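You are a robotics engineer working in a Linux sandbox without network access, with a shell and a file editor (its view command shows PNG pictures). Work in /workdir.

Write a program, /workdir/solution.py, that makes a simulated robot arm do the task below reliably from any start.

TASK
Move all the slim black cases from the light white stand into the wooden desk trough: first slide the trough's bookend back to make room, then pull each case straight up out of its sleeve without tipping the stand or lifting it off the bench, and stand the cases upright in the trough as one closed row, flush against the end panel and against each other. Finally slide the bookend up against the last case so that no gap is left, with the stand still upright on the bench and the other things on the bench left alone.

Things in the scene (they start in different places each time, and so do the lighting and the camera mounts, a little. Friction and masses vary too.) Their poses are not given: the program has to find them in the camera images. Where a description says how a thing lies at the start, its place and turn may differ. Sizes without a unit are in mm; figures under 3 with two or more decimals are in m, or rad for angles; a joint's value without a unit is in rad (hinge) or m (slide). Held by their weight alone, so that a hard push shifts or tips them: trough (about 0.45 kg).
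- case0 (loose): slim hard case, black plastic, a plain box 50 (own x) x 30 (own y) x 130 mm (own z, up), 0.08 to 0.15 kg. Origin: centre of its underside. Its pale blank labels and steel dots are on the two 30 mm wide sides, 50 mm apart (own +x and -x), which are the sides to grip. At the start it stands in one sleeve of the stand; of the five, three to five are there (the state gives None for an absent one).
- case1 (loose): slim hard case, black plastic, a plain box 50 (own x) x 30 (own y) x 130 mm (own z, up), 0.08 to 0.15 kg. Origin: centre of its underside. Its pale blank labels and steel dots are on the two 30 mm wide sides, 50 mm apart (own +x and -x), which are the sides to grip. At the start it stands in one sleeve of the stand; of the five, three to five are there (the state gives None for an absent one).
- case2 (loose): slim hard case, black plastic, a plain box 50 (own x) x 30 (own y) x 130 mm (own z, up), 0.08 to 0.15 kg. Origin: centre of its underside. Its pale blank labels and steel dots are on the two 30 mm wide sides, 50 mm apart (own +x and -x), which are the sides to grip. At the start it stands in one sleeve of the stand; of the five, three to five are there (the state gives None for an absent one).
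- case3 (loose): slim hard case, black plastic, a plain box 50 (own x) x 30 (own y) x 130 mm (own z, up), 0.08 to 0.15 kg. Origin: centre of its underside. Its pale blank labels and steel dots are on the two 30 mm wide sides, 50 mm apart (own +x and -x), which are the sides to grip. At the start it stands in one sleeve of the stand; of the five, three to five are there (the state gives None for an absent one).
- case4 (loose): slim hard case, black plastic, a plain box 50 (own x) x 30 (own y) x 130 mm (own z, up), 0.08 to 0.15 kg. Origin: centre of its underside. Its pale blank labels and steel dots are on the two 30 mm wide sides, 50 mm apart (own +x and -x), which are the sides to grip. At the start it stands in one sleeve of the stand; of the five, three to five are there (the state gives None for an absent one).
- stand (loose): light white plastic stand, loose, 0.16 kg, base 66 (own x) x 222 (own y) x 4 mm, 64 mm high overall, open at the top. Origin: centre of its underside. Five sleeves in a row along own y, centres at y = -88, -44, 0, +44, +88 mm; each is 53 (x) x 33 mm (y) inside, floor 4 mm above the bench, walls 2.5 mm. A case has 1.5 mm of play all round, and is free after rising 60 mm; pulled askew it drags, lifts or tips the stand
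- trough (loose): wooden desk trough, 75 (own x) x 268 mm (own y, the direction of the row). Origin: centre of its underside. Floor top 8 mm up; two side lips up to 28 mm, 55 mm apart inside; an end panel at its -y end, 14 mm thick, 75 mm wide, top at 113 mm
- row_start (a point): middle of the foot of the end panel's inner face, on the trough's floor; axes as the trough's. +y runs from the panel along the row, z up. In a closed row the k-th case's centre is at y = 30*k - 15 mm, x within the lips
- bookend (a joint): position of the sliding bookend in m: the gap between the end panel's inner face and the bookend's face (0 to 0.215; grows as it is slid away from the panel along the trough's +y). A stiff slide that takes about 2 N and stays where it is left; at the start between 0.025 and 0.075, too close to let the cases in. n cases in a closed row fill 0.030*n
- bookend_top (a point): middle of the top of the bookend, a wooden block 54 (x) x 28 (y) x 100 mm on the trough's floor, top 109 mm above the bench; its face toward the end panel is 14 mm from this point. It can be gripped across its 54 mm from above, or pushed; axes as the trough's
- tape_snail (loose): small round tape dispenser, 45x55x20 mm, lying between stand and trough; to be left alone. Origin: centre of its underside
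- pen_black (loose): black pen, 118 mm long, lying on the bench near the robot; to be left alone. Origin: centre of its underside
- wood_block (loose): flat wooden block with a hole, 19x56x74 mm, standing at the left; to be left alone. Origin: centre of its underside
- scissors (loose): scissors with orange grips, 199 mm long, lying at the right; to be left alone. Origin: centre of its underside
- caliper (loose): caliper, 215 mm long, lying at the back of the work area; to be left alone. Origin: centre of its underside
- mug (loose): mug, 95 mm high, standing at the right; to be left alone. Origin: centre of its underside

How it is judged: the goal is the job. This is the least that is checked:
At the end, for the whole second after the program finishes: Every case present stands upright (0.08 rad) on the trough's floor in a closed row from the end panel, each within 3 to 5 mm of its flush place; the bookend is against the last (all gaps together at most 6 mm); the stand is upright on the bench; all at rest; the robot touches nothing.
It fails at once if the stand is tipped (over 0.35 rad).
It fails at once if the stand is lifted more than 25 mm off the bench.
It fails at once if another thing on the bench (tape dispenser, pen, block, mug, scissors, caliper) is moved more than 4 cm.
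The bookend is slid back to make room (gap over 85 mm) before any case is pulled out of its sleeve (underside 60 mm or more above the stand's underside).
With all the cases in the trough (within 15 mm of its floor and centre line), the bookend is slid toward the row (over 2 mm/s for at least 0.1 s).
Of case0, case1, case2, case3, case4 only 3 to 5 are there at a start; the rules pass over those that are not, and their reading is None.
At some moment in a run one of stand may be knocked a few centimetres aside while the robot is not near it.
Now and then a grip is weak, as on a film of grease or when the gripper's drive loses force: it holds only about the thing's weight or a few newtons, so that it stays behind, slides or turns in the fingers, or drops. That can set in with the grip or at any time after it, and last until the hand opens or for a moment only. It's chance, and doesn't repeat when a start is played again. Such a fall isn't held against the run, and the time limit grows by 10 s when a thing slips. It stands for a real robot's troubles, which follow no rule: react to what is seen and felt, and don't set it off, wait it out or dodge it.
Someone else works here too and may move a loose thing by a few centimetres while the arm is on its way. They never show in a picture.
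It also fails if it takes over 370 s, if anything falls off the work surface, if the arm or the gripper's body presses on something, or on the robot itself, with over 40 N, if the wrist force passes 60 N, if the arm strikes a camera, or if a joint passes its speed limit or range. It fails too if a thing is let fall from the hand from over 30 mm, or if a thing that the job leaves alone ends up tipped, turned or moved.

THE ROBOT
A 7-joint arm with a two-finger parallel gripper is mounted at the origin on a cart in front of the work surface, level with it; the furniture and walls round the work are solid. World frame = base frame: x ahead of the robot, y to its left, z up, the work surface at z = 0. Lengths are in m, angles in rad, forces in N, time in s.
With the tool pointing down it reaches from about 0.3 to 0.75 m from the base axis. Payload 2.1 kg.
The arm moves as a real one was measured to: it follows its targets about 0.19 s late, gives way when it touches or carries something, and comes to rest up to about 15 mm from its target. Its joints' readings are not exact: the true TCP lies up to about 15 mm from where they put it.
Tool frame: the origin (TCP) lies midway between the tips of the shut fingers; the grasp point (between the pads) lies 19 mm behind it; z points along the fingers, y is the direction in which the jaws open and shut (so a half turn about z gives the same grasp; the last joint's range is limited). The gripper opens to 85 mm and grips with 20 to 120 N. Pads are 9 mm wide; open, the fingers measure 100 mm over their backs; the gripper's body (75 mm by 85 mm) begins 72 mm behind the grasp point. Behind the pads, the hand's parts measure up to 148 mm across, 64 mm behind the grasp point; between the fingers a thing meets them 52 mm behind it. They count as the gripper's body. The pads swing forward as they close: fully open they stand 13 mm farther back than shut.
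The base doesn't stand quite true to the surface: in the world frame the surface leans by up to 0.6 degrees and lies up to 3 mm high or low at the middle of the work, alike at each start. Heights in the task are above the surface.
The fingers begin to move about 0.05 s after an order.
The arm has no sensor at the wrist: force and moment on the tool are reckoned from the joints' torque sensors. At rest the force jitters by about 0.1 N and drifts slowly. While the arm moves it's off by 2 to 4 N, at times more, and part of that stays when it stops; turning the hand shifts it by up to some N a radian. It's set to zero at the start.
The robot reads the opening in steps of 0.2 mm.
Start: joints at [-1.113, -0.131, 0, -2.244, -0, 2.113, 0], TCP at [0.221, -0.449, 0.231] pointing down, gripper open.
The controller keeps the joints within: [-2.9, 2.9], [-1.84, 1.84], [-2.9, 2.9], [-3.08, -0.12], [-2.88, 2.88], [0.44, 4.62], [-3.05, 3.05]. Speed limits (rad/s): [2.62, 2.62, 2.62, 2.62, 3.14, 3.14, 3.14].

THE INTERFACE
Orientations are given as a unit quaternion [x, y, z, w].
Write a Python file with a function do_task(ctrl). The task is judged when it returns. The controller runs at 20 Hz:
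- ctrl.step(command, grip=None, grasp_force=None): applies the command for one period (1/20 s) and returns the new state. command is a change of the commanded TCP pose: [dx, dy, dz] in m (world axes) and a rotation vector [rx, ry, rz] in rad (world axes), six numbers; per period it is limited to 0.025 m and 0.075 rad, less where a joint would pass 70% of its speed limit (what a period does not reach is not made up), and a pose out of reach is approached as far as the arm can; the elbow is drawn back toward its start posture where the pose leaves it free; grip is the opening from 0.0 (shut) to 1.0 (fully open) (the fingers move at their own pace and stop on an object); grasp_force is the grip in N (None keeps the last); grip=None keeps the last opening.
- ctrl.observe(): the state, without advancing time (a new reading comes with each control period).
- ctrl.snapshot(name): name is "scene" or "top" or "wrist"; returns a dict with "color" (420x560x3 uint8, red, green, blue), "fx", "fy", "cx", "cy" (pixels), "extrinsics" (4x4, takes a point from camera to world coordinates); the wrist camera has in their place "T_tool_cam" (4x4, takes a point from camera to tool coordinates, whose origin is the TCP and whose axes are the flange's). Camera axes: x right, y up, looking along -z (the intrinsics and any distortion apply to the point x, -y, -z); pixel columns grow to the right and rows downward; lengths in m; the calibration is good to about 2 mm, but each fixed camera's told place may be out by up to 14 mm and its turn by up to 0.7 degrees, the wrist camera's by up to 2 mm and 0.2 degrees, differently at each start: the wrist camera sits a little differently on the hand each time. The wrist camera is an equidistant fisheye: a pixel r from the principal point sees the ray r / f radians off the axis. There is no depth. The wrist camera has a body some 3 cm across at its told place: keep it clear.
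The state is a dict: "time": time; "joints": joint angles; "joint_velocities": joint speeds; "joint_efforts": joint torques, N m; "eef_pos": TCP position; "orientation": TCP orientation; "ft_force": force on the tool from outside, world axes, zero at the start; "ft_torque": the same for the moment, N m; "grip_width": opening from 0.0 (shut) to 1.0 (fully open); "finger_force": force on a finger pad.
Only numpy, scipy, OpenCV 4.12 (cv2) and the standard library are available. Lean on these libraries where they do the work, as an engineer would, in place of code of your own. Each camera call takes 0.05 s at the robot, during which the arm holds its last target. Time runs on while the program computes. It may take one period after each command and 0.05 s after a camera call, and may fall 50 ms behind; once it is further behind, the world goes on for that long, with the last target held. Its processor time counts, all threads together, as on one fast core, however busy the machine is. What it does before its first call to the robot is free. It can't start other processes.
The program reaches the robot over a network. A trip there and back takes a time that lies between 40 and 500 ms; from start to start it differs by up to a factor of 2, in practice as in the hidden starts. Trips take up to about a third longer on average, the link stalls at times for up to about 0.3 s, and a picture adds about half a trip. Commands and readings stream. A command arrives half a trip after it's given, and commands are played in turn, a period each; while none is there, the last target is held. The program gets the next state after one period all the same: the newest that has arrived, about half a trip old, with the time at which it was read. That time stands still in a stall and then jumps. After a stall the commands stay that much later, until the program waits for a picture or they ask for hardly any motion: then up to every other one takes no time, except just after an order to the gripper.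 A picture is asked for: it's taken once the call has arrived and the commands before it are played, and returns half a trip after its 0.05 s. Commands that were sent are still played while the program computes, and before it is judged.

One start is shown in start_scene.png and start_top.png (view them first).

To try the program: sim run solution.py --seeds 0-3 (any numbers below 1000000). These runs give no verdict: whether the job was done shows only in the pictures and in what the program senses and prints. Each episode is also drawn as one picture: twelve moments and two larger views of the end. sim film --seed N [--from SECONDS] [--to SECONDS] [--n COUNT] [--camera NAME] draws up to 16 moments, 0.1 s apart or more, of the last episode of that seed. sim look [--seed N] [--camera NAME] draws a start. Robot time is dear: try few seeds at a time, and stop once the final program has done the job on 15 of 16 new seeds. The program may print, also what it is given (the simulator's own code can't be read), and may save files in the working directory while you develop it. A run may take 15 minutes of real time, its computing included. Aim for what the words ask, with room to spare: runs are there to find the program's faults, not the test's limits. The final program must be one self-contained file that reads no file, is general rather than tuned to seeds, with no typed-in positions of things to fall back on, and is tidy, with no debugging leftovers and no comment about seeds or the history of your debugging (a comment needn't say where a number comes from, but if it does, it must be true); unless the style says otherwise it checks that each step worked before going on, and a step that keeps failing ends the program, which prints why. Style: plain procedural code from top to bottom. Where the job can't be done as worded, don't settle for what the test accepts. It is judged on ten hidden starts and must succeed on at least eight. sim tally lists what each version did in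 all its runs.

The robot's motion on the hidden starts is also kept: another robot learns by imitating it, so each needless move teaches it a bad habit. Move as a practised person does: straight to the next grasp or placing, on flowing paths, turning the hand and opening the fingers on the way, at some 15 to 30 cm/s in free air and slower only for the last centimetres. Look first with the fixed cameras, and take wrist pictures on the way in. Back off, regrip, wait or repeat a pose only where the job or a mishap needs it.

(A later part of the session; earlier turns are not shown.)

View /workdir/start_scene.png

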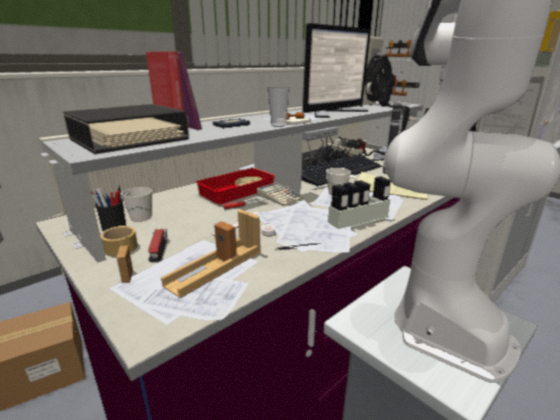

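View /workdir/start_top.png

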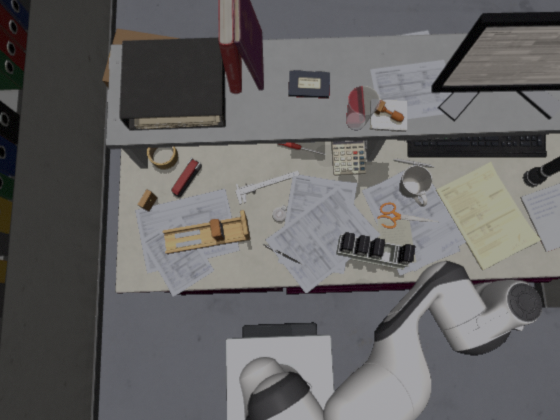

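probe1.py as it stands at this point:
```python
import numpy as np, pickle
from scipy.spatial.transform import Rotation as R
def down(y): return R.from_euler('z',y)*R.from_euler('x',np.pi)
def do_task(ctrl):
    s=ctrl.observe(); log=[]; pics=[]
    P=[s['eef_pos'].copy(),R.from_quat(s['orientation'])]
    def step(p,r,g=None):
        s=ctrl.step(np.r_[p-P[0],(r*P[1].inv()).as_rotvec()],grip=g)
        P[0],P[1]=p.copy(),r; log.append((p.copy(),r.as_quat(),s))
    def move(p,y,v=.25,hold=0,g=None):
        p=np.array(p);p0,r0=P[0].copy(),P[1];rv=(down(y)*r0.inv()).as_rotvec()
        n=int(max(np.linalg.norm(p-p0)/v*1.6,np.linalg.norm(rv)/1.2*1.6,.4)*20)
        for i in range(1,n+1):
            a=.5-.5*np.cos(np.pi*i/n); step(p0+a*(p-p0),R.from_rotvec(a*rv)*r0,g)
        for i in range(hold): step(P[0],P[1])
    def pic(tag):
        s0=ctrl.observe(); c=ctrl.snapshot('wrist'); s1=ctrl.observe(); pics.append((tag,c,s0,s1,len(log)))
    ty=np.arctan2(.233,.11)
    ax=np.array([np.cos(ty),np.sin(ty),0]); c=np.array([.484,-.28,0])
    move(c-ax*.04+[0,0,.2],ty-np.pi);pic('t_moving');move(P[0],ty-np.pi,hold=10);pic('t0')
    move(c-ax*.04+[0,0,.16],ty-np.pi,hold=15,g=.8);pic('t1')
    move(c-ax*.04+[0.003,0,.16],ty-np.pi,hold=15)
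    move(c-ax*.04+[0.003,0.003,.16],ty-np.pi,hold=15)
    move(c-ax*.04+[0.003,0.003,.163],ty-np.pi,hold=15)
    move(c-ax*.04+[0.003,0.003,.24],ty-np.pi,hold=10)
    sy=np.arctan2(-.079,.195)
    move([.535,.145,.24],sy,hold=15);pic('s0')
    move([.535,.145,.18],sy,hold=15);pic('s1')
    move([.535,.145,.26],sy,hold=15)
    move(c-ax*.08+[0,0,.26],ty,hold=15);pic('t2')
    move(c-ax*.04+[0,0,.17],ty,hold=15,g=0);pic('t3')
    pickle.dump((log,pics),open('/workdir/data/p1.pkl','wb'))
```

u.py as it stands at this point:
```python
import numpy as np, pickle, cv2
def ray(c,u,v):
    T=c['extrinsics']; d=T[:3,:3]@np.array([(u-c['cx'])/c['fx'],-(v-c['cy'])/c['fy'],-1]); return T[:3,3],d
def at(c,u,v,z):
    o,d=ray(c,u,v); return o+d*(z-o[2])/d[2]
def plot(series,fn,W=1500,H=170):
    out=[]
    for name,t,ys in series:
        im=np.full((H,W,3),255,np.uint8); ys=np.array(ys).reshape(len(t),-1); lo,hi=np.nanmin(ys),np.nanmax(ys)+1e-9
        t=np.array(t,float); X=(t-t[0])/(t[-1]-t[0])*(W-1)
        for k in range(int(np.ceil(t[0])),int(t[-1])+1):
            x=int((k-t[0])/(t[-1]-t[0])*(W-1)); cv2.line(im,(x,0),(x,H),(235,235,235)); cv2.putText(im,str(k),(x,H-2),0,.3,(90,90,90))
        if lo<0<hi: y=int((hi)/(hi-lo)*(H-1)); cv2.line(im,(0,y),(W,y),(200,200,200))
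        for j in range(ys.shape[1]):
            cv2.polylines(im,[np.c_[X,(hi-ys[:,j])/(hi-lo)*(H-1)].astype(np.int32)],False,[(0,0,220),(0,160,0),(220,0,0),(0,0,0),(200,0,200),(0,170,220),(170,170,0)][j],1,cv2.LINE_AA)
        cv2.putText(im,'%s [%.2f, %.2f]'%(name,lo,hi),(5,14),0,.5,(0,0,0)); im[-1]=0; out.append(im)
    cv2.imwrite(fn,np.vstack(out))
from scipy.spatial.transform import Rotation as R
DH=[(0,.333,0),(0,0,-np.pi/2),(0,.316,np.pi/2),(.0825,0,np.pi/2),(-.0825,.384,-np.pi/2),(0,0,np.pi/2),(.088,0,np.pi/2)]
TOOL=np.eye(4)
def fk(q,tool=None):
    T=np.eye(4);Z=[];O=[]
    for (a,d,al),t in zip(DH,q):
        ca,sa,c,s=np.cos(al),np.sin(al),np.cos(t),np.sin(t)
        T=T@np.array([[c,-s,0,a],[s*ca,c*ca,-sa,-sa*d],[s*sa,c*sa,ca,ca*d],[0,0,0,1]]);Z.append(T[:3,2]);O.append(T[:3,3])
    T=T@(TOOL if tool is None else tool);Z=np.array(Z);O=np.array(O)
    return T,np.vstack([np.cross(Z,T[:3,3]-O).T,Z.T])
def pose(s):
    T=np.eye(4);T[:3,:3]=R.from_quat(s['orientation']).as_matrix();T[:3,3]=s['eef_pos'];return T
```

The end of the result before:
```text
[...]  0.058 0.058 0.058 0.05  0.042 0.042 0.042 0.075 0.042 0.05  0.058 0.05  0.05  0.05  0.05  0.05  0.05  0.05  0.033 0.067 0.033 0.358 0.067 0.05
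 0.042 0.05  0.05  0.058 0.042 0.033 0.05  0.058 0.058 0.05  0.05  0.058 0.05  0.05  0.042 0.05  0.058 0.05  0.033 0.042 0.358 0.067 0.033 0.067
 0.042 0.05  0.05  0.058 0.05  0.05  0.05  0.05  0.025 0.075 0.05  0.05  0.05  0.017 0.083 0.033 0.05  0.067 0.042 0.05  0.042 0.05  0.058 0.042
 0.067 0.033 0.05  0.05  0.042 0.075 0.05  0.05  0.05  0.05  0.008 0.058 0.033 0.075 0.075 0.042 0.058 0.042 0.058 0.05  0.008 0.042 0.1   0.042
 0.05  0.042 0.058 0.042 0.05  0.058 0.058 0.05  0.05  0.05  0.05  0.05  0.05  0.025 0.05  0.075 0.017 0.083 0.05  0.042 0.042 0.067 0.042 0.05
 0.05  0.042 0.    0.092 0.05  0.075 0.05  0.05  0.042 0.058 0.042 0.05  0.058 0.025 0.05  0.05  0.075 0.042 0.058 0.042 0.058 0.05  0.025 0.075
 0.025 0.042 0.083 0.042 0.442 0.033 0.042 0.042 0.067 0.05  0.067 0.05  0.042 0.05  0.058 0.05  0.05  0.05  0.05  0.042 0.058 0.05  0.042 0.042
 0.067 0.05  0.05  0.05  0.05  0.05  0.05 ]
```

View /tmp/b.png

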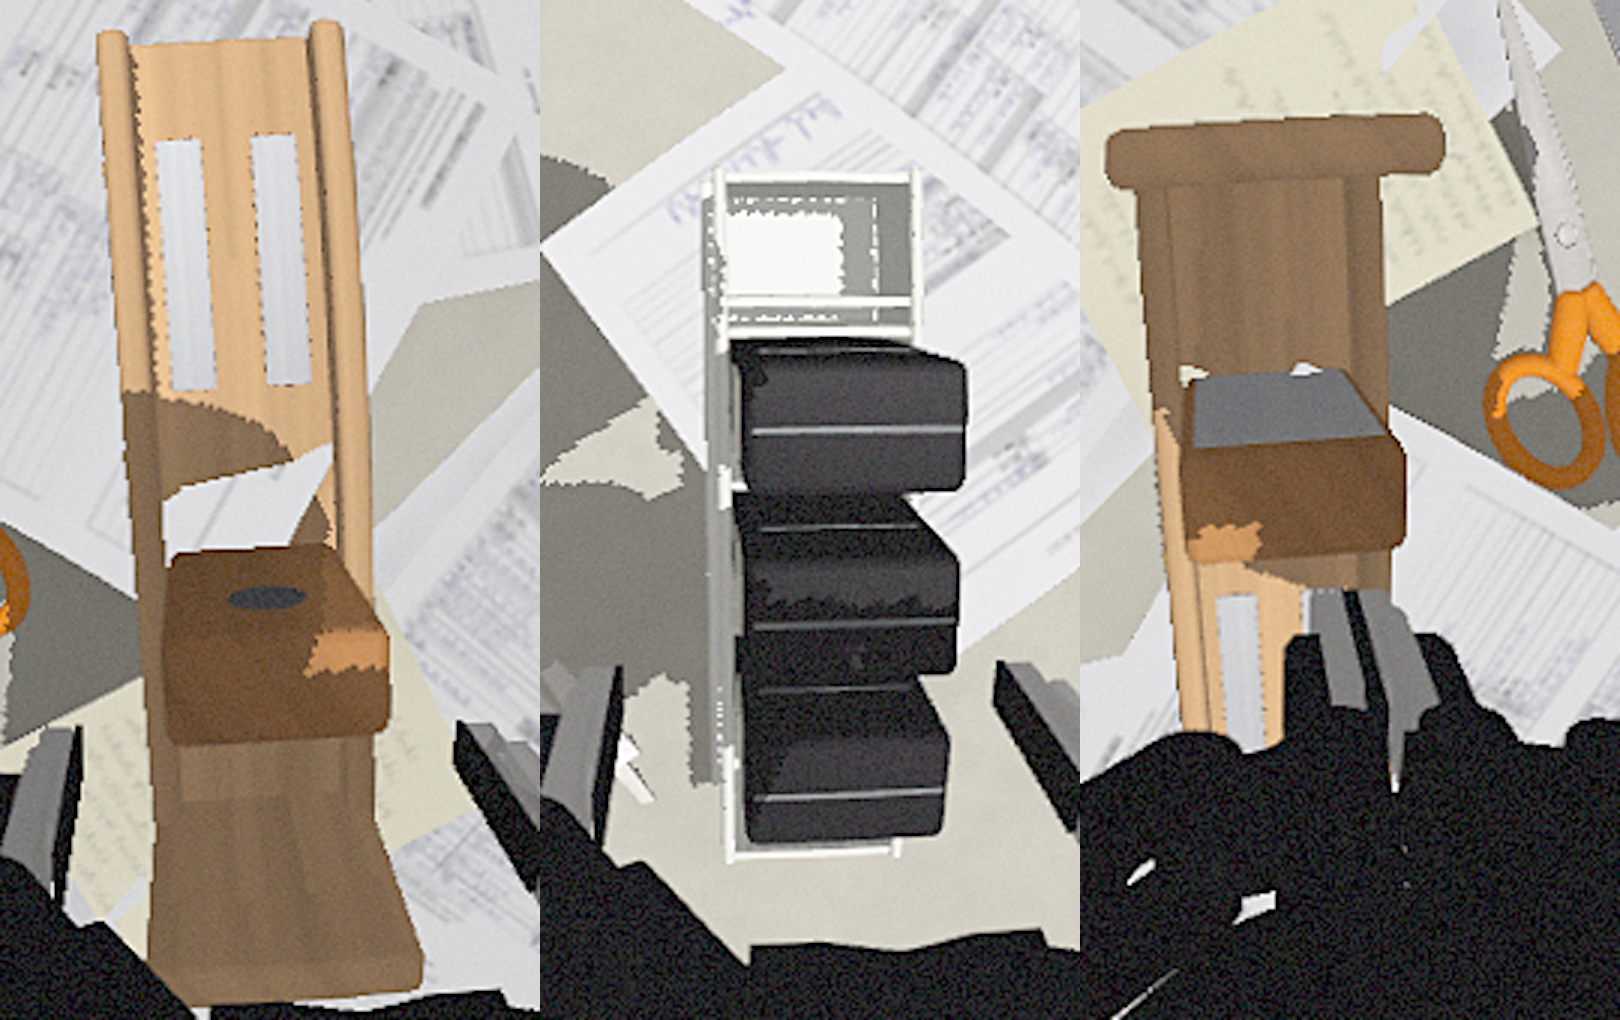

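```bash
cd /workdir; sed -i 's/^TOOL=np.eye(4)/TOOL=np.eye(4);TOOL[2,3]=.29843/' u.py; cat > ident.py <<'E'
from u import *
np.set_printoptions(precision=4,suppress=True,linewidth=150)
log,pics=pickle.load(open('data/p1.pkl','rb'))
t=np.array([l[2]['time'] for l in log]);Q=np.array([l[2]['joints'] for l in log])
def ikseq(k):
    q=Q[0].copy();out=[]
    for p,r,s in log:
        T,J=fk(q);N=np.eye(7)-np.linalg.pinv(J)@J;e3=np.zeros(7);e3[2]=-q[2]
        q=q+k*N@e3
        for it in range(3):
            T,J=fk(q);q=q+np.linalg.pinv(J)@np.r_[p-T[:3,3],(R.from_quat(r)*R.from_matrix(T[:3,:3]).inv()).as_rotvec()]
        out.append(q)
    return np.array(out)
for k in (.025,.03,.035,.04):
    C=ikseq(k);print(k,[np.abs(C[:-d,2]-Q[d:,2]).mean() for d in (5,6,7,8)])
C=ikseq(.03)
d=7
plot([('q%d'%(j+1),t[d:],np.c_[np.clip((C[:-d,j]-Q[d:,j])*1e3,-30,30),np.clip(np.gradient(C[:-d,j])*20*50,-20,20)]) for j in range(7)],'/tmp/a.png',H=150)
E
python3 ident.py
```

View /tmp/a.png

```text
0.025 [np.float64(0.02783913104797548), np.float64(0.028537336603197624), np.float64(0.02975830150849334), np.float64(0.03171626829123054)]
0.03 [np.float64(0.012354052806466223), np.float64(0.011434938391308385), np.float64(0.011591297921478916), np.float64(0.013316381401336)]
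0.035 [np.float64(0.01307802822376773), np.float64(0.009475436525482073), np.float64(0.0060267101695314134), np.float64(0.005087399800553713)]
0.04 [np.float64(0.02314315117394933), np.float64(0.019589919930761937), np.float64(0.016767773684136227), np.float64(0.015250669927860847)]
```

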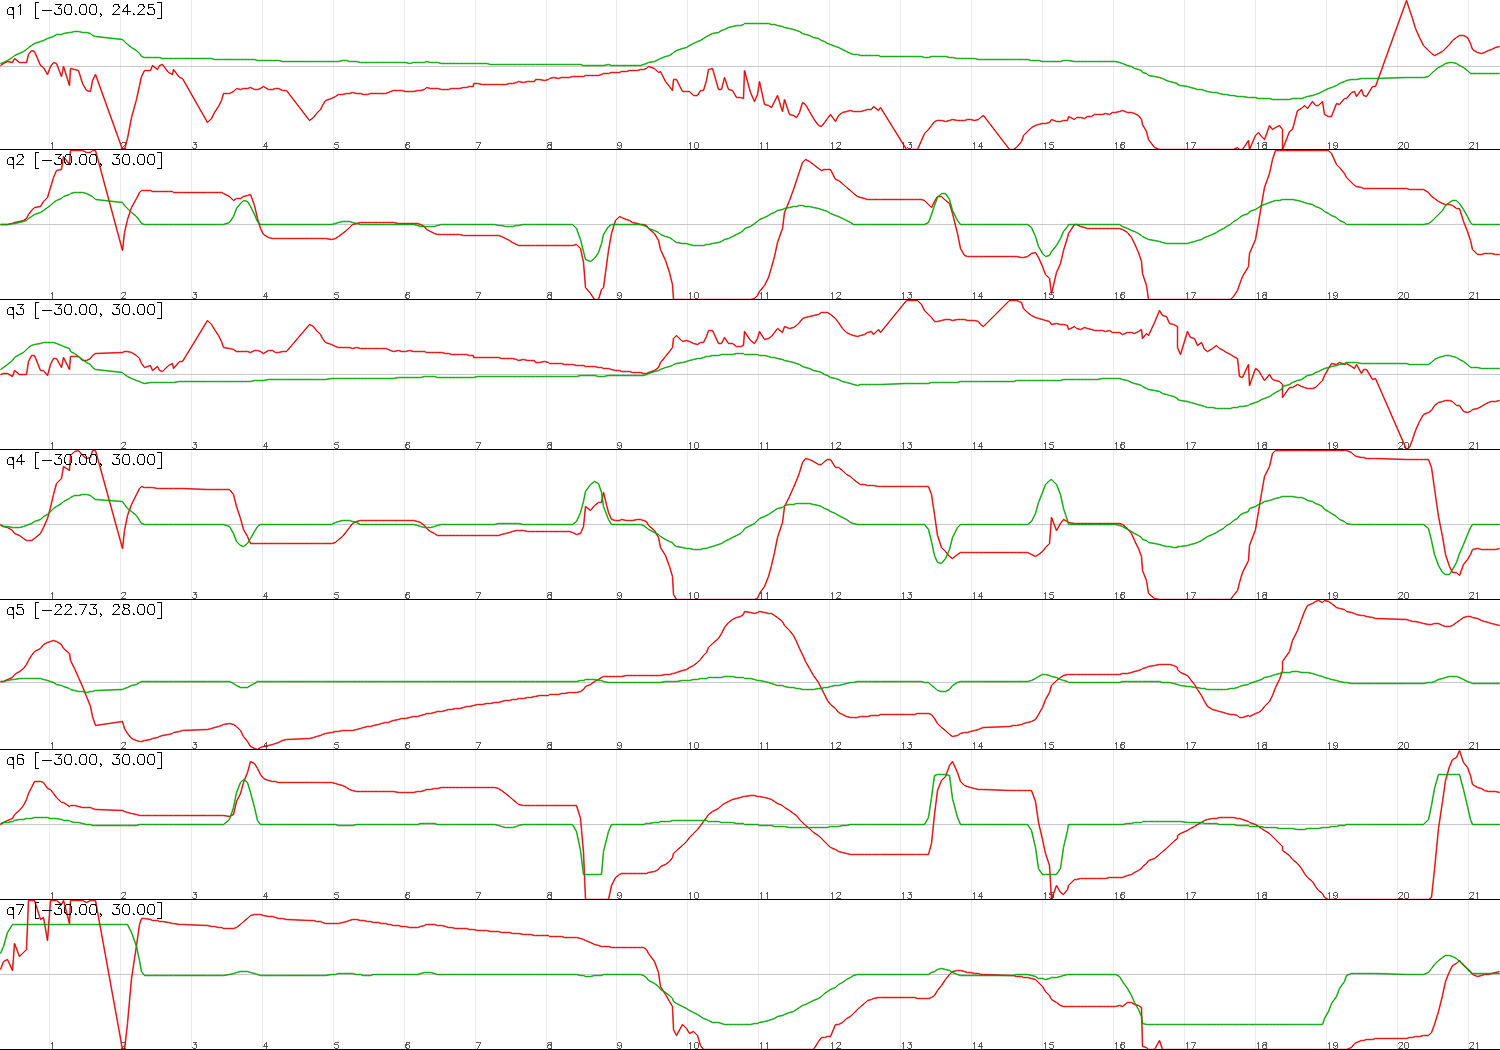

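```bash
cd /workdir; cat > ident2.py <<'E'
exec(open('ident.py').read().split('for k in')[0])
from scipy.optimize import least_squares
V=np.array([l[2]['joint_velocities'] for l in log])
Js=np.array([fk(q)[1] for q in Q])
from scipy.ndimage import gaussian_filter1d
ts=t.copy()
# smooth send clock
off=t-np.arange(len(t))*.05
cuts=[0]+[p[4] for p in pics if p[4]<len(t)]+[len(t)]
for a,b in zip(cuts[:-1],cuts[1:]): ts[a:b]=np.arange(a,b)*.05+np.median(off[a:b])
for k in (.032,.033,.034,.035):
  C=ikseq(k)
  def parts(x):
    D=x[0]
    tt=np.c_[ts-.05,ts].ravel()+np.tile([1e-4,0],len(ts))+D;CC=np.stack([np.vstack([C[:1],C[:-1]]),C],1).reshape(-1,7)
    tt=np.maximum.accumulate(tt)
    e=np.array([np.interp(t,tt,CC[:,j]) for j in range(7)]).T-Q
    Kx=np.r_[[x[1]]*3,[x[2]]*3];Dx=np.r_[[x[3]]*3,[x[4]]*3]
    Kq=np.array([40,30,50,25,35,25,10.])*x[5];Dq=x[6:13]
    tau=np.einsum('nij,ni->nj',Js,Kx*np.einsum('nij,nj->ni',Js,e)-Dx*np.einsum('nij,nj->ni',Js,V))+Kq*e-Dq*V
    return tau,e
  def res(x):
    tau,e=parts(x);f=x[13:20];mv=np.abs(V)>.01
    return np.r_[np.where(mv,tau-f*np.sign(V),np.maximum(np.abs(tau)-f*1.2,0)).ravel(),(x[5]-1)*100]
  r=least_squares(res,np.r_[.2,750,15,37,2,1,4,6,5,5,3,2,1,[.5]*7],loss='soft_l1',f_scale=.2);print(k,r.cost,r.x)
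  if k==.034: tau,e=parts(r.x);plot([('q%d'%(j+1),t,np.c_[np.clip(tau[:,j],-3,3),np.clip(V[:,j]*20,-1,1)]) for j in range(7)],'/tmp/a.png',H=150)
E
python3 ident2.py
```

View /tmp/a.png

```text
0.032 18.639752799237325 [ 0.4473 -9.1944  0.256   0.5995 -0.0274  0.1363 -0.4423 -0.2067 -0.7157 -0.2845 -0.5374 -0.375  -0.0585  0.0024  0.0669 -0.0046  0.0485  0.09
  0.0688  0.0271]
0.033 18.107139219125592 [  0.434  -13.7458   0.2313   0.3476  -0.0272   0.194   -0.419   -0.111   -0.7046  -0.2504  -0.7155  -0.4783  -0.0595   0.0215   0.0905   0.0114
   0.0694   0.1361   0.0975   0.0371]
0.034 17.110587975917568 [  0.2895 -20.5191   0.176   -2.9759  -0.0148   0.3076   1.2402   1.2993   1.2873   0.891    0.2633   0.4696   0.3597   0.0656   0.1357   0.0554
   0.1314   0.2328   0.1489   0.0563]
0.035 16.034378805788517 [  0.2892 -28.5629   0.4934  -4.919    0.0128   0.4382   1.9663   2.0622   2.0534   1.4568  -0.1291   0.6287   0.5181   0.1374   0.186    0.1331
   0.1868   0.3666   0.2157   0.0795]
```

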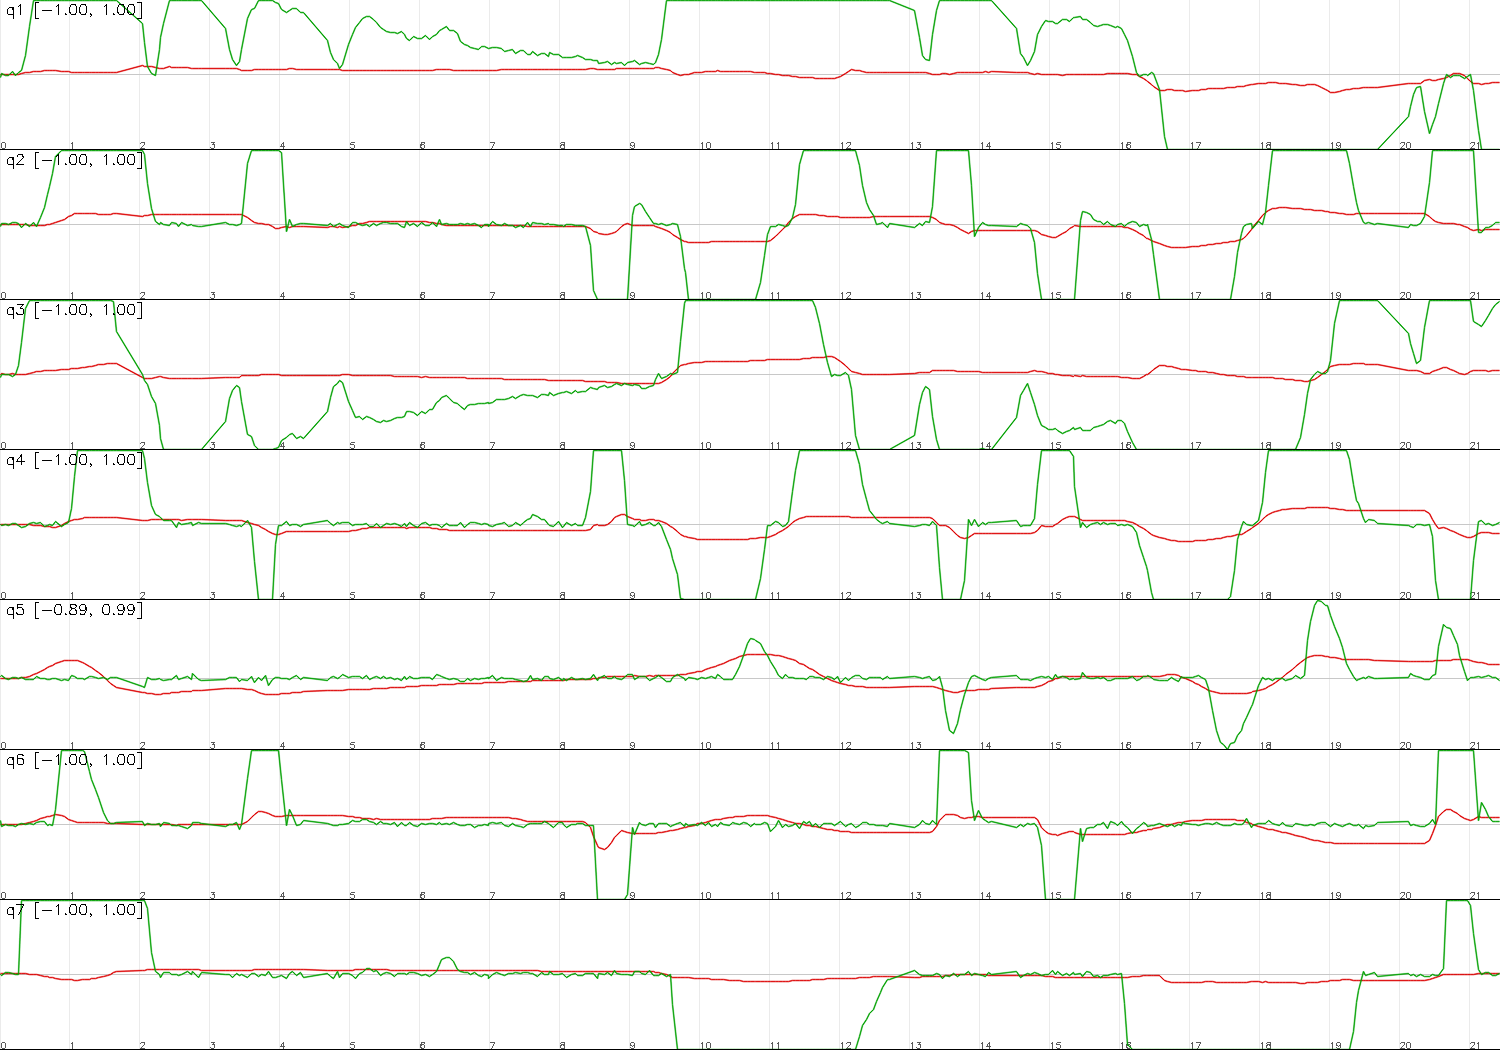

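```bash
cd /workdir; which gcc cc g++ clang tcc; cat > arm.py <<'E'
from u import *
MASS=[4.97,.647,3.229,3.588,1.226,1.667,.736]
COM=np.array([[.0039,.0021,-.048],[-.003,-.0287,.0035],[.0275,.039,-.0665],[-.053,.104,.027],[-.012,.041,-.038],[.06,-.014,-.0105],[.0105,-.004,.0616]])
INE=[.02,.015,.03,.025,.025,.004,.008]
def mass(q):
    T=np.eye(4);Z=[];O=[];M=np.zeros((7,7))
    for i,((a,d,al),t) in enumerate(zip(DH,q)):
        ca,sa,c,s=np.cos(al),np.sin(al),np.cos(t),np.sin(t)
        T=T@np.array([[c,-s,0,a],[s*ca,c*ca,-sa,-sa*d],[s*sa,c*sa,ca,ca*d],[0,0,0,1]]);Z.append(T[:3,2]);O.append(T[:3,3])
        for m,cm,I in [(MASS[i],COM[i],INE[i])]+([(1.1,[0,0,.17],.003)] if i==6 else []):
            p=T[:3,:3]@cm+T[:3,3];Jv=np.cross(Z,p-np.array(O)).T;Jw=np.array(Z).T
            M[:i+1,:i+1]+=m*Jv.T@Jv+I*Jw.T@Jw
    return M
def ikstep(q,p,r,k):
    T,J=fk(q);N=np.eye(7)-np.linalg.pinv(J)@J;q=q-k*N[:,2]*q[2]
    for it in range(3):
        T,J=fk(q);q=q+np.linalg.pinv(J)@np.r_[p-T[:3,3],(R.from_quat(r)*R.from_matrix(T[:3,:3]).inv()).as_rotvec()]
    return q
def prep(fn):
    log,pics=pickle.load(open(fn,'rb'))[:2]
    t=np.array([l[2]['time'] for l in log]);Q=np.array([l[2]['joints'] for l in log])
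    Cs=[]
    for k in (.03,.04):
        q=np.array([-1.113,-.131,0,-2.244,0,2.113,0]);C=[]
        for l in log: q=ikstep(q,l[0],l[1],k);C.append(q)
        Cs.append(np.array(C))
    ts=t.copy();off=t-np.arange(len(t))*.05
    cuts=sorted(set([0]+[p[4] for p in pics if p[4]<len(t)]+[len(t)]))
    for a,b in zip(cuts[:-1],cuts[1:]): ts[a:b]=np.arange(a,b)*.05+np.median(off[a:b])
    return t,ts,Q,Cs,np.array([fk(q)[1] for q in Q]),np.array([mass(q) for q in Q])
names='D k Kx Kr Dx Dr'.split()+['Kq']*7+['Dq']*7+['f']*7+['arm']
X0=np.r_[.17,.035,400,15,37,2,40,30,50,25,35,25,10,4,6,5,5,3,2,1,[.8]*7,.1]
def sim(X,data,dt=.0125):
    t,ts,Q,Cs,Js,Ms=data;B=len(X);q=np.tile(Q[0],(B,1));v=np.zeros((B,7));fr=np.zeros((B,7));out=[];T=np.arange(0,t[-1]+.1,dt)
    a=((X[:,1]-.03)/.01)[:,None];Kx=np.repeat(X[:,2:4],3,1);Dx=np.repeat(X[:,4:6],3,1);I=np.eye(7);f=X[:,20:27]
    tt=np.maximum.accumulate(np.c_[ts-.0499,ts].ravel());ii=np.c_[np.maximum(np.arange(len(ts))-1,0),np.arange(len(ts))].ravel();last=-1
    for x in T:
        out.append(q);n=min(np.searchsorted(t,x),len(t)-1)
        if n!=last:
            J=Js[n];last=n
            K=np.einsum('ij,bi,ik->bjk',J,Kx,J)+X[:,6:13,None]*I;D=np.einsum('ij,bi,ik->bjk',J,Dx,J)+X[:,13:20,None]*I
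            M=Ms[n]+X[:,27,None,None]*I;W=np.linalg.inv(M/dt+D+K*dt*.5)
        u=np.interp(x+dt/2-X[:,0],tt,ii);i0=u.astype(int);i1=np.minimum(i0+1,len(ts)-1);w=(u-i0)[:,None]
        c=(1-a)*(Cs[0][i0]*(1-w)+Cs[0][i1]*w)+a*(Cs[1][i0]*(1-w)+Cs[1][i1]*w)
        b=np.einsum('bij,bj->bi',M,v)/dt+np.einsum('bij,bj->bi',K,c-q)
        v=np.einsum('bij,bj->bi',W,b-fr)
        for it in range(3):
            for j in range(7):
                nf=np.clip(fr[:,j]+v[:,j]/W[:,j,j],-f[:,j],f[:,j]);v=v-W[:,:,j]*(nf-fr[:,j])[:,None];fr[:,j]=nf
        q=q+v*dt
    out=np.array(out);u=t/dt;i=u.astype(int);w=(u-i)[:,None,None]
    return (out[i]*(1-w)+out[i+1]*w).transpose(1,0,2)
if __name__=='__main__':
    import sys
    from scipy.optimize import least_squares
    np.set_printoptions(precision=3,suppress=True,linewidth=170)
    data=prep(sys.argv[1]);t,Q,Js=data[0],data[2],data[4]
    def res(L):
        e=sim(X0*np.exp(L),data)-Q;c=np.einsum('nij,bnj->bni',Js,e)*[1e3,1e3,1e3,200,200,200]
        pw=np.full(28,1.);pw[6:13]=4
        return np.c_[(e*100).reshape(len(L),-1),c.reshape(len(L),-1),L*pw]
    def jac(l):
        r=res(np.vstack([l,l+np.eye(len(l))*.005]));return (r[1:]-r[0]).T/.005
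    r=least_squares(lambda l:res(l[None])[0],np.zeros(28),jac,loss='soft_l1',max_nfev=25);X=X0*np.exp(r.x);print(r.cost,X[:6],X[6:13],X[13:20],X[20:],sep='\n')
    np.save('data/armX.npy',X)
    e=sim(X[None],data)[0]-Q;c=np.einsum('nij,nj->ni',Js,e)
    plot([('q',t,e*1e3),('mm',t,c[:,:3]*1e3),('deg',t,np.degrees(c[:,3:]))],'/tmp/a.png',H=250)
E
time OMP_NUM_THREADS=1 python3 arm.py data/p1.pkl
```

View /tmp/a.png

```text
1852.242727397034
[  0.255   0.038 342.69    9.677  27.929   1.013]
[55.763 47.061 65.664 15.972 94.645 42.77   9.787]
[13.278 10.33   6.439  4.03   3.261  2.282  1.837]
[0.369 0.678 1.325 0.879 2.05  1.438 0.271 0.043]
which: no gcc in (/usr/local/sbin:/usr/local/bin:/usr/sbin:/usr/bin:/sbin:/bin)
which: no cc in (/usr/local/sbin:/usr/local/bin:/usr/sbin:/usr/bin:/sbin:/bin)
which: no g++ in (/usr/local/sbin:/usr/local/bin:/usr/sbin:/usr/bin:/sbin:/bin)
which: no clang in (/usr/local/sbin:/usr/local/bin:/usr/sbin:/usr/bin:/sbin:/bin)
which: no tcc in (/usr/local/sbin:/usr/local/bin:/usr/sbin:/usr/bin:/sbin:/bin)

real	0m18.532s
user	0m18.373s
sys	0m0.100s
```

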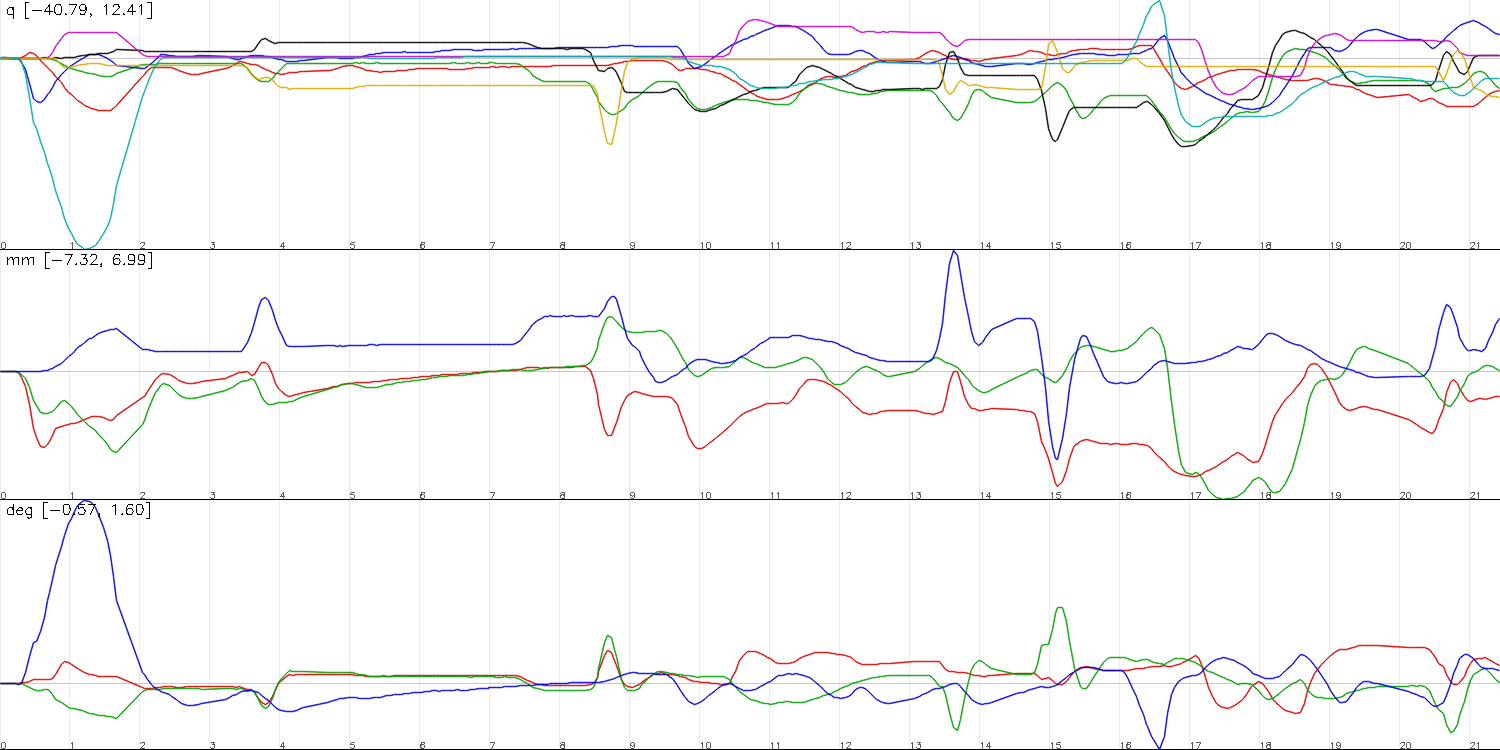

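```bash
cd /workdir; python3 - <<'E'
s=open('probe1.py').read()
s=s[:s.index("    ty=np")]+'''    def seq(b,y,ds):
        b=np.array(b);move(b,y,hold=8)
        for d,v in ds:
            b=b+d;move(b,y,v=v,hold=8)
    seq([.42,-.2,.28],-1.57,[([0,0,-.08],.1),([0,0,.08],.1),([0,0,-.08],.06),([0,.04,0],.05),([0,-.04,0],.05),([0,0,.08],.2)])
    seq([.56,.15,.28],-.4,[([0,0,-.08],.1),([0,0,.08],.06),([0,0,-.08],.2),([-.04,0,0],.05),([.04,0,0],.05),([0,0,.08],.1)])
    pickle.dump((log,pics),open('/workdir/data/p2.pkl','wb'))
'''
open('probe2.py','w').write(s)
E
sim run probe2.py --seeds 1; OMP_NUM_THREADS=1 python3 arm.py data/p2.pkl; cp /tmp/a.png /tmp/b.png; python3 -c "
from arm import *
t,ts,Q,Cs,Js,Ms=prep('data/p2.pkl');C=(Cs[0]*.3+Cs[1]*.7)
X=np.load('data/armX.npy');d=X[0]+.19
e=np.array([np.interp(t-d,ts,C[:,j]) for j in range(7)]).T-Q
plot([('q%d'%(j+1),t,np.c_[np.clip(e[:,j]*1e3,-40,40),np.clip(np.gradient(Q[:,j])*20*200,-20,20)]) for j in range(7)]+[('c',t,np.clip(np.einsum('nij,nj->ni',Js,e)[:,:3]*1e3,-15,15))],'/tmp/a.png',H=150)
"
```

View /tmp/a.png

View /tmp/b.png

```text
seed 1: ran (26.85 s)
  peaks (forces smoothed over 0.04 s; joint_speed as a share of its limit): {'wrist_N': 1.5, 'joint_speed': 0.25}
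seed 1 drawn, picture: /workdir/pics/film_3_1.png
1 run
1920.4400945457155
[  0.283   0.038 256.323   4.501  30.491   0.641]
[974.5    40.139 133.484   9.138  74.417  30.032   4.285]
[88.81   6.785 19.592  2.052 18.256  4.041  0.747]
[7.551 0.87  0.774 0.487 1.278 0.912 0.121 0.044]
```

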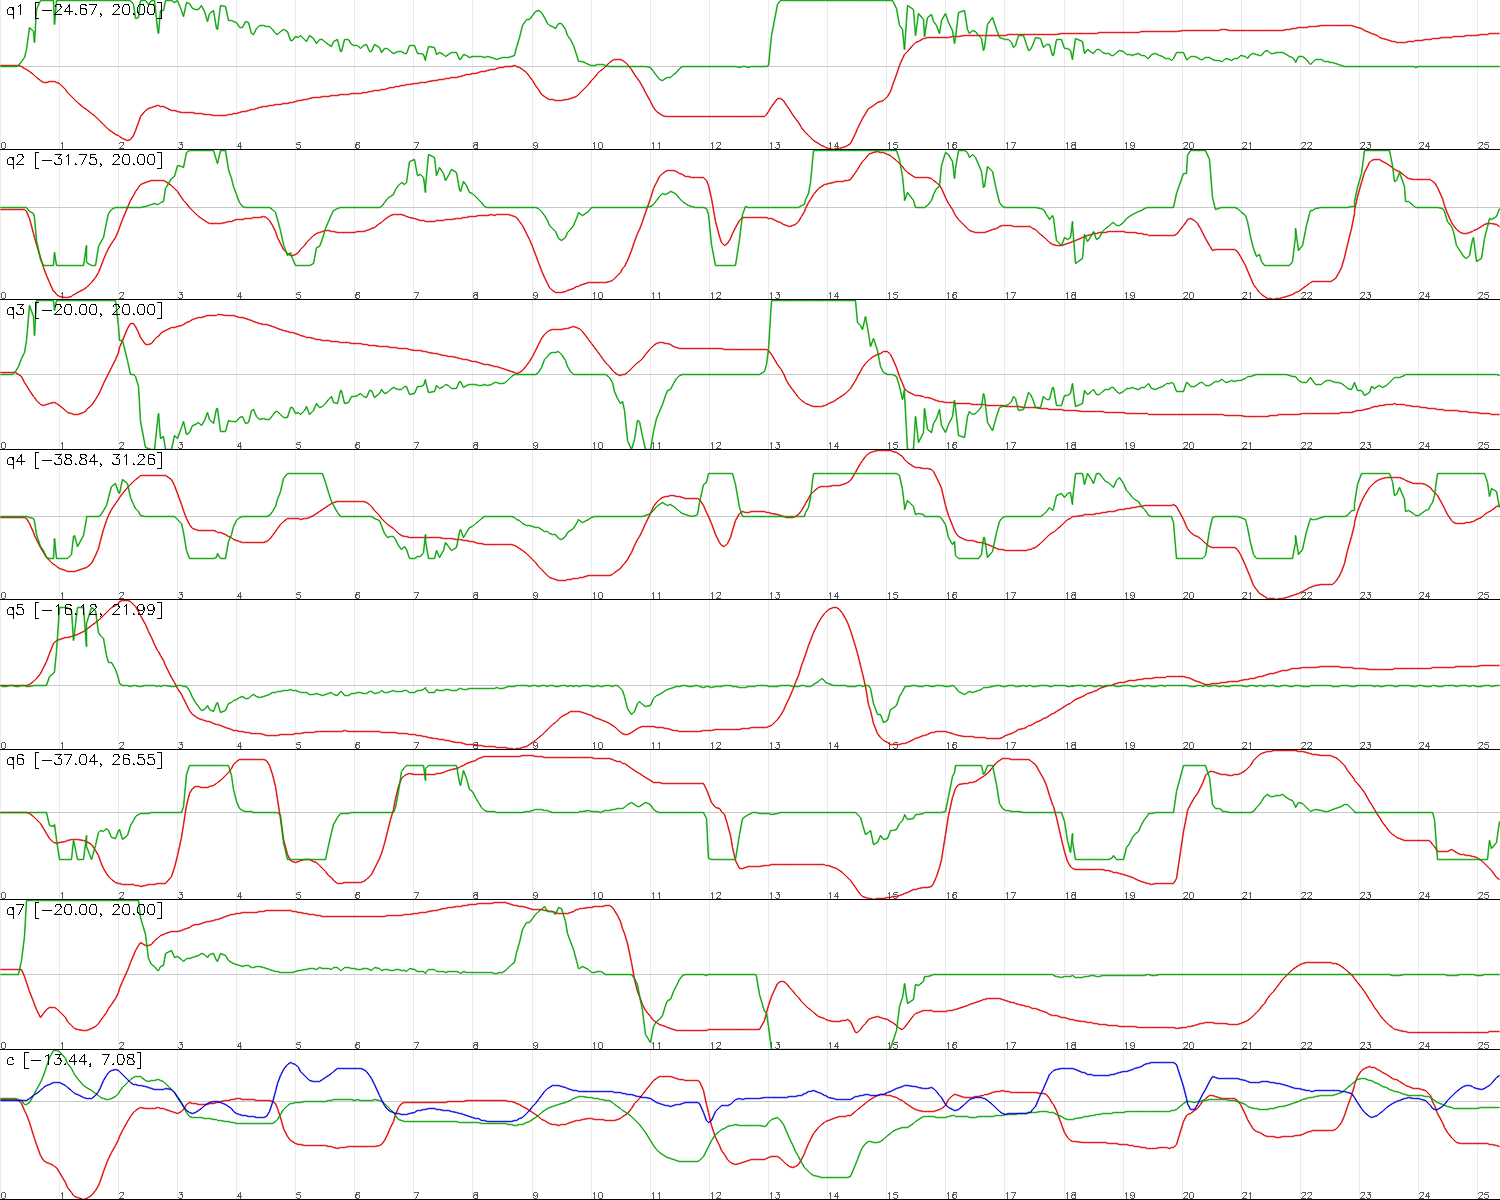

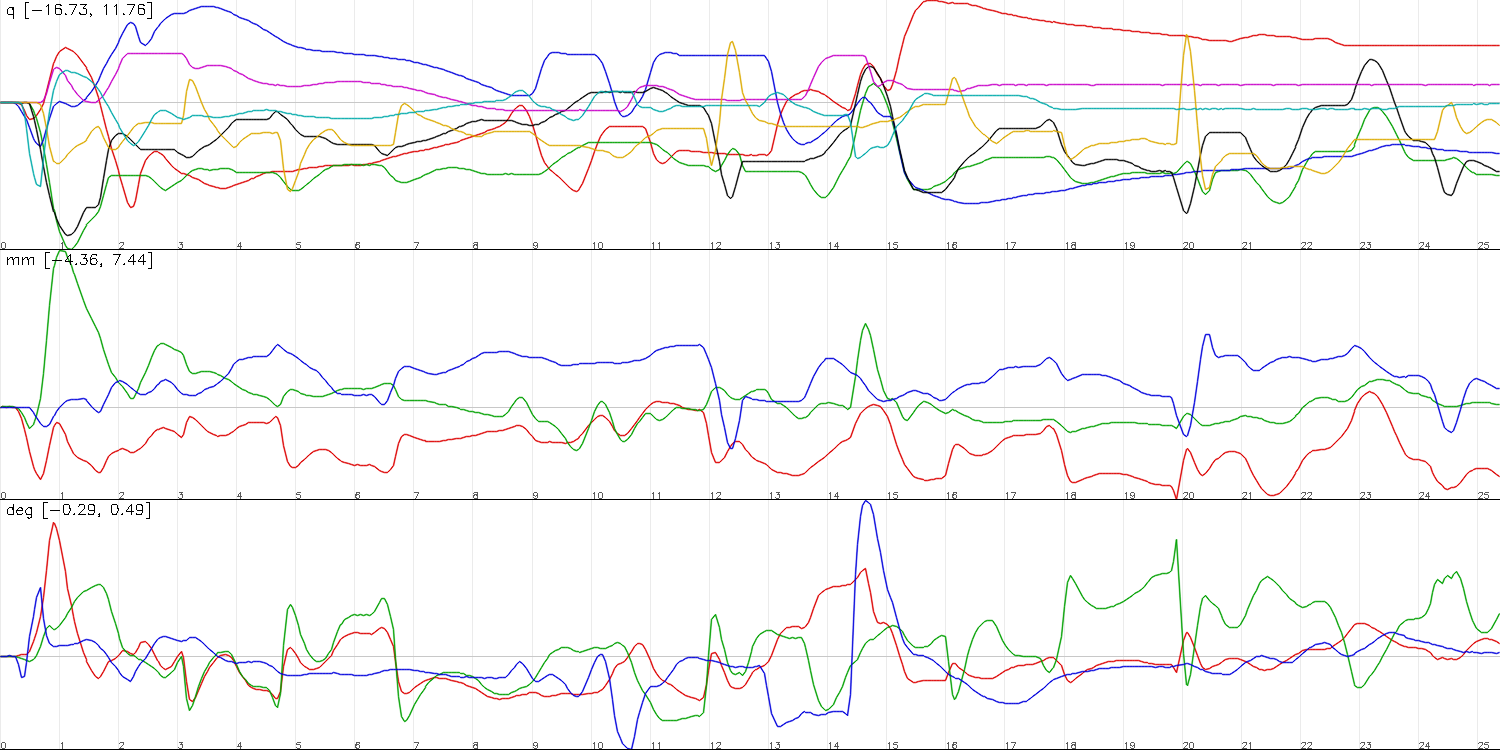

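```bash
cd /workdir; cat > ident3.py <<'E'
from arm import *
np.set_printoptions(precision=4,suppress=True,linewidth=170)
for fn in ('p1','p2'):
    log,pics=pickle.load(open('data/%s.pkl'%fn,'rb'))
    Q=np.array([l[2]['joints'] for l in log]);V=np.array([l[2]['joint_velocities'] for l in log])
    for i in (list(range(85,165,12))+[300,310] if fn=='p1' else list(range(60,175,15))+list(range(320,500,20))):
        J=fk(Q[i])[1];N=np.eye(7)-np.linalg.pinv(J)@J
        print(fn,i,Q[i,[0,2]],N[2,2].round(3),(Q[i+4,2]-Q[i-4,2])/8,(Q[i+4,2]-Q[i-4,2])/8/N[2,2]/Q[i,2])
E
python3 ident3.py
```

```text
p1 85 [-0.6978  0.1055] 0.5 -0.0013612372262458844 -0.025820572942215708
p1 97 [-0.6779  0.0874] 0.5 -0.0013765505042702669 -0.03152150438949047
p1 109 [-0.6629  0.0736] 0.5 -0.0009158799409294694 -0.02490702900339376
p1 121 [-0.6486  0.062 ] 0.5 -0.0008982005143123636 -0.02901561501206224
p1 133 [-0.6386  0.0519] 0.5 -0.000749516607507994 -0.02891954007348399
p1 145 [-0.6311  0.0443] 0.5 -0.0006216981980476091 -0.028076299518985163
p1 157 [-0.6248  0.0379] 0.507 -0.0003926208853394656 -0.020420184766024356
p1 300 [0.1748 0.0643] 0.501 -0.006345928683265804 -0.19688363379924312
p1 310 [ 0.148 -0.007] 0.493 -0.009361339464180149 2.728164385612245
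p2 60 [-0.7207  0.2544] 0.421 -0.004644097761395391 -0.04331590000104603
p2 75 [-0.6586  0.2051] 0.457 -0.0030689123886054916 -0.032762667964573965
p2 90 [-0.6089  0.159 ] 0.466 -0.002779881793954539 -0.03753773398315402
p2 105 [-0.5721  0.1197] 0.446 -0.0023990230445890288 -0.04487234900568684
p2 120 [-0.5446  0.0915] 0.433 -0.0014250371614585068 -0.035946444925324665
p2 135 [-0.5242  0.0728] 0.436 -0.0009917748534640884 -0.031213842794208566
p2 150 [-0.5078  0.0594] 0.456 -0.0008733842958463531 -0.03223346082969157
p2 165 [-0.4955  0.0484] 0.467 -0.0006715465668768903 -0.029677497433271808
p2 320 [0.0834 0.1818] 0.511 -0.0030832340982306222 -0.033197337557134735
p2 340 [0.1385 0.1261] 0.508 -0.0024697108118102735 -0.03853378798101326
p2 360 [0.1732 0.0909] 0.509 -0.0014111969075293138 -0.03050129782239053
p2 380 [0.1963 0.067 ] 0.512 -0.0010286086022079574 -0.029949463518218124
p2 400 [0.2124 0.0505] 0.513 -0.0007277156753331977 -0.028096106917730616
p2 420 [0.2247 0.0382] 0.508 -0.0003564407555021456 -0.018351135835999694
p2 440 [0.242  0.0369] 0.505 -0.0002596306413319236 -0.013957639426406309
p2 460 [0.2479 0.0265] 0.504 -0.00098809385194519 -0.07389587678437393
p2 480 [0.2479 0.0149] 0.507 -1.0700643742833985e-07 -1.4196854892762381e-05
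```

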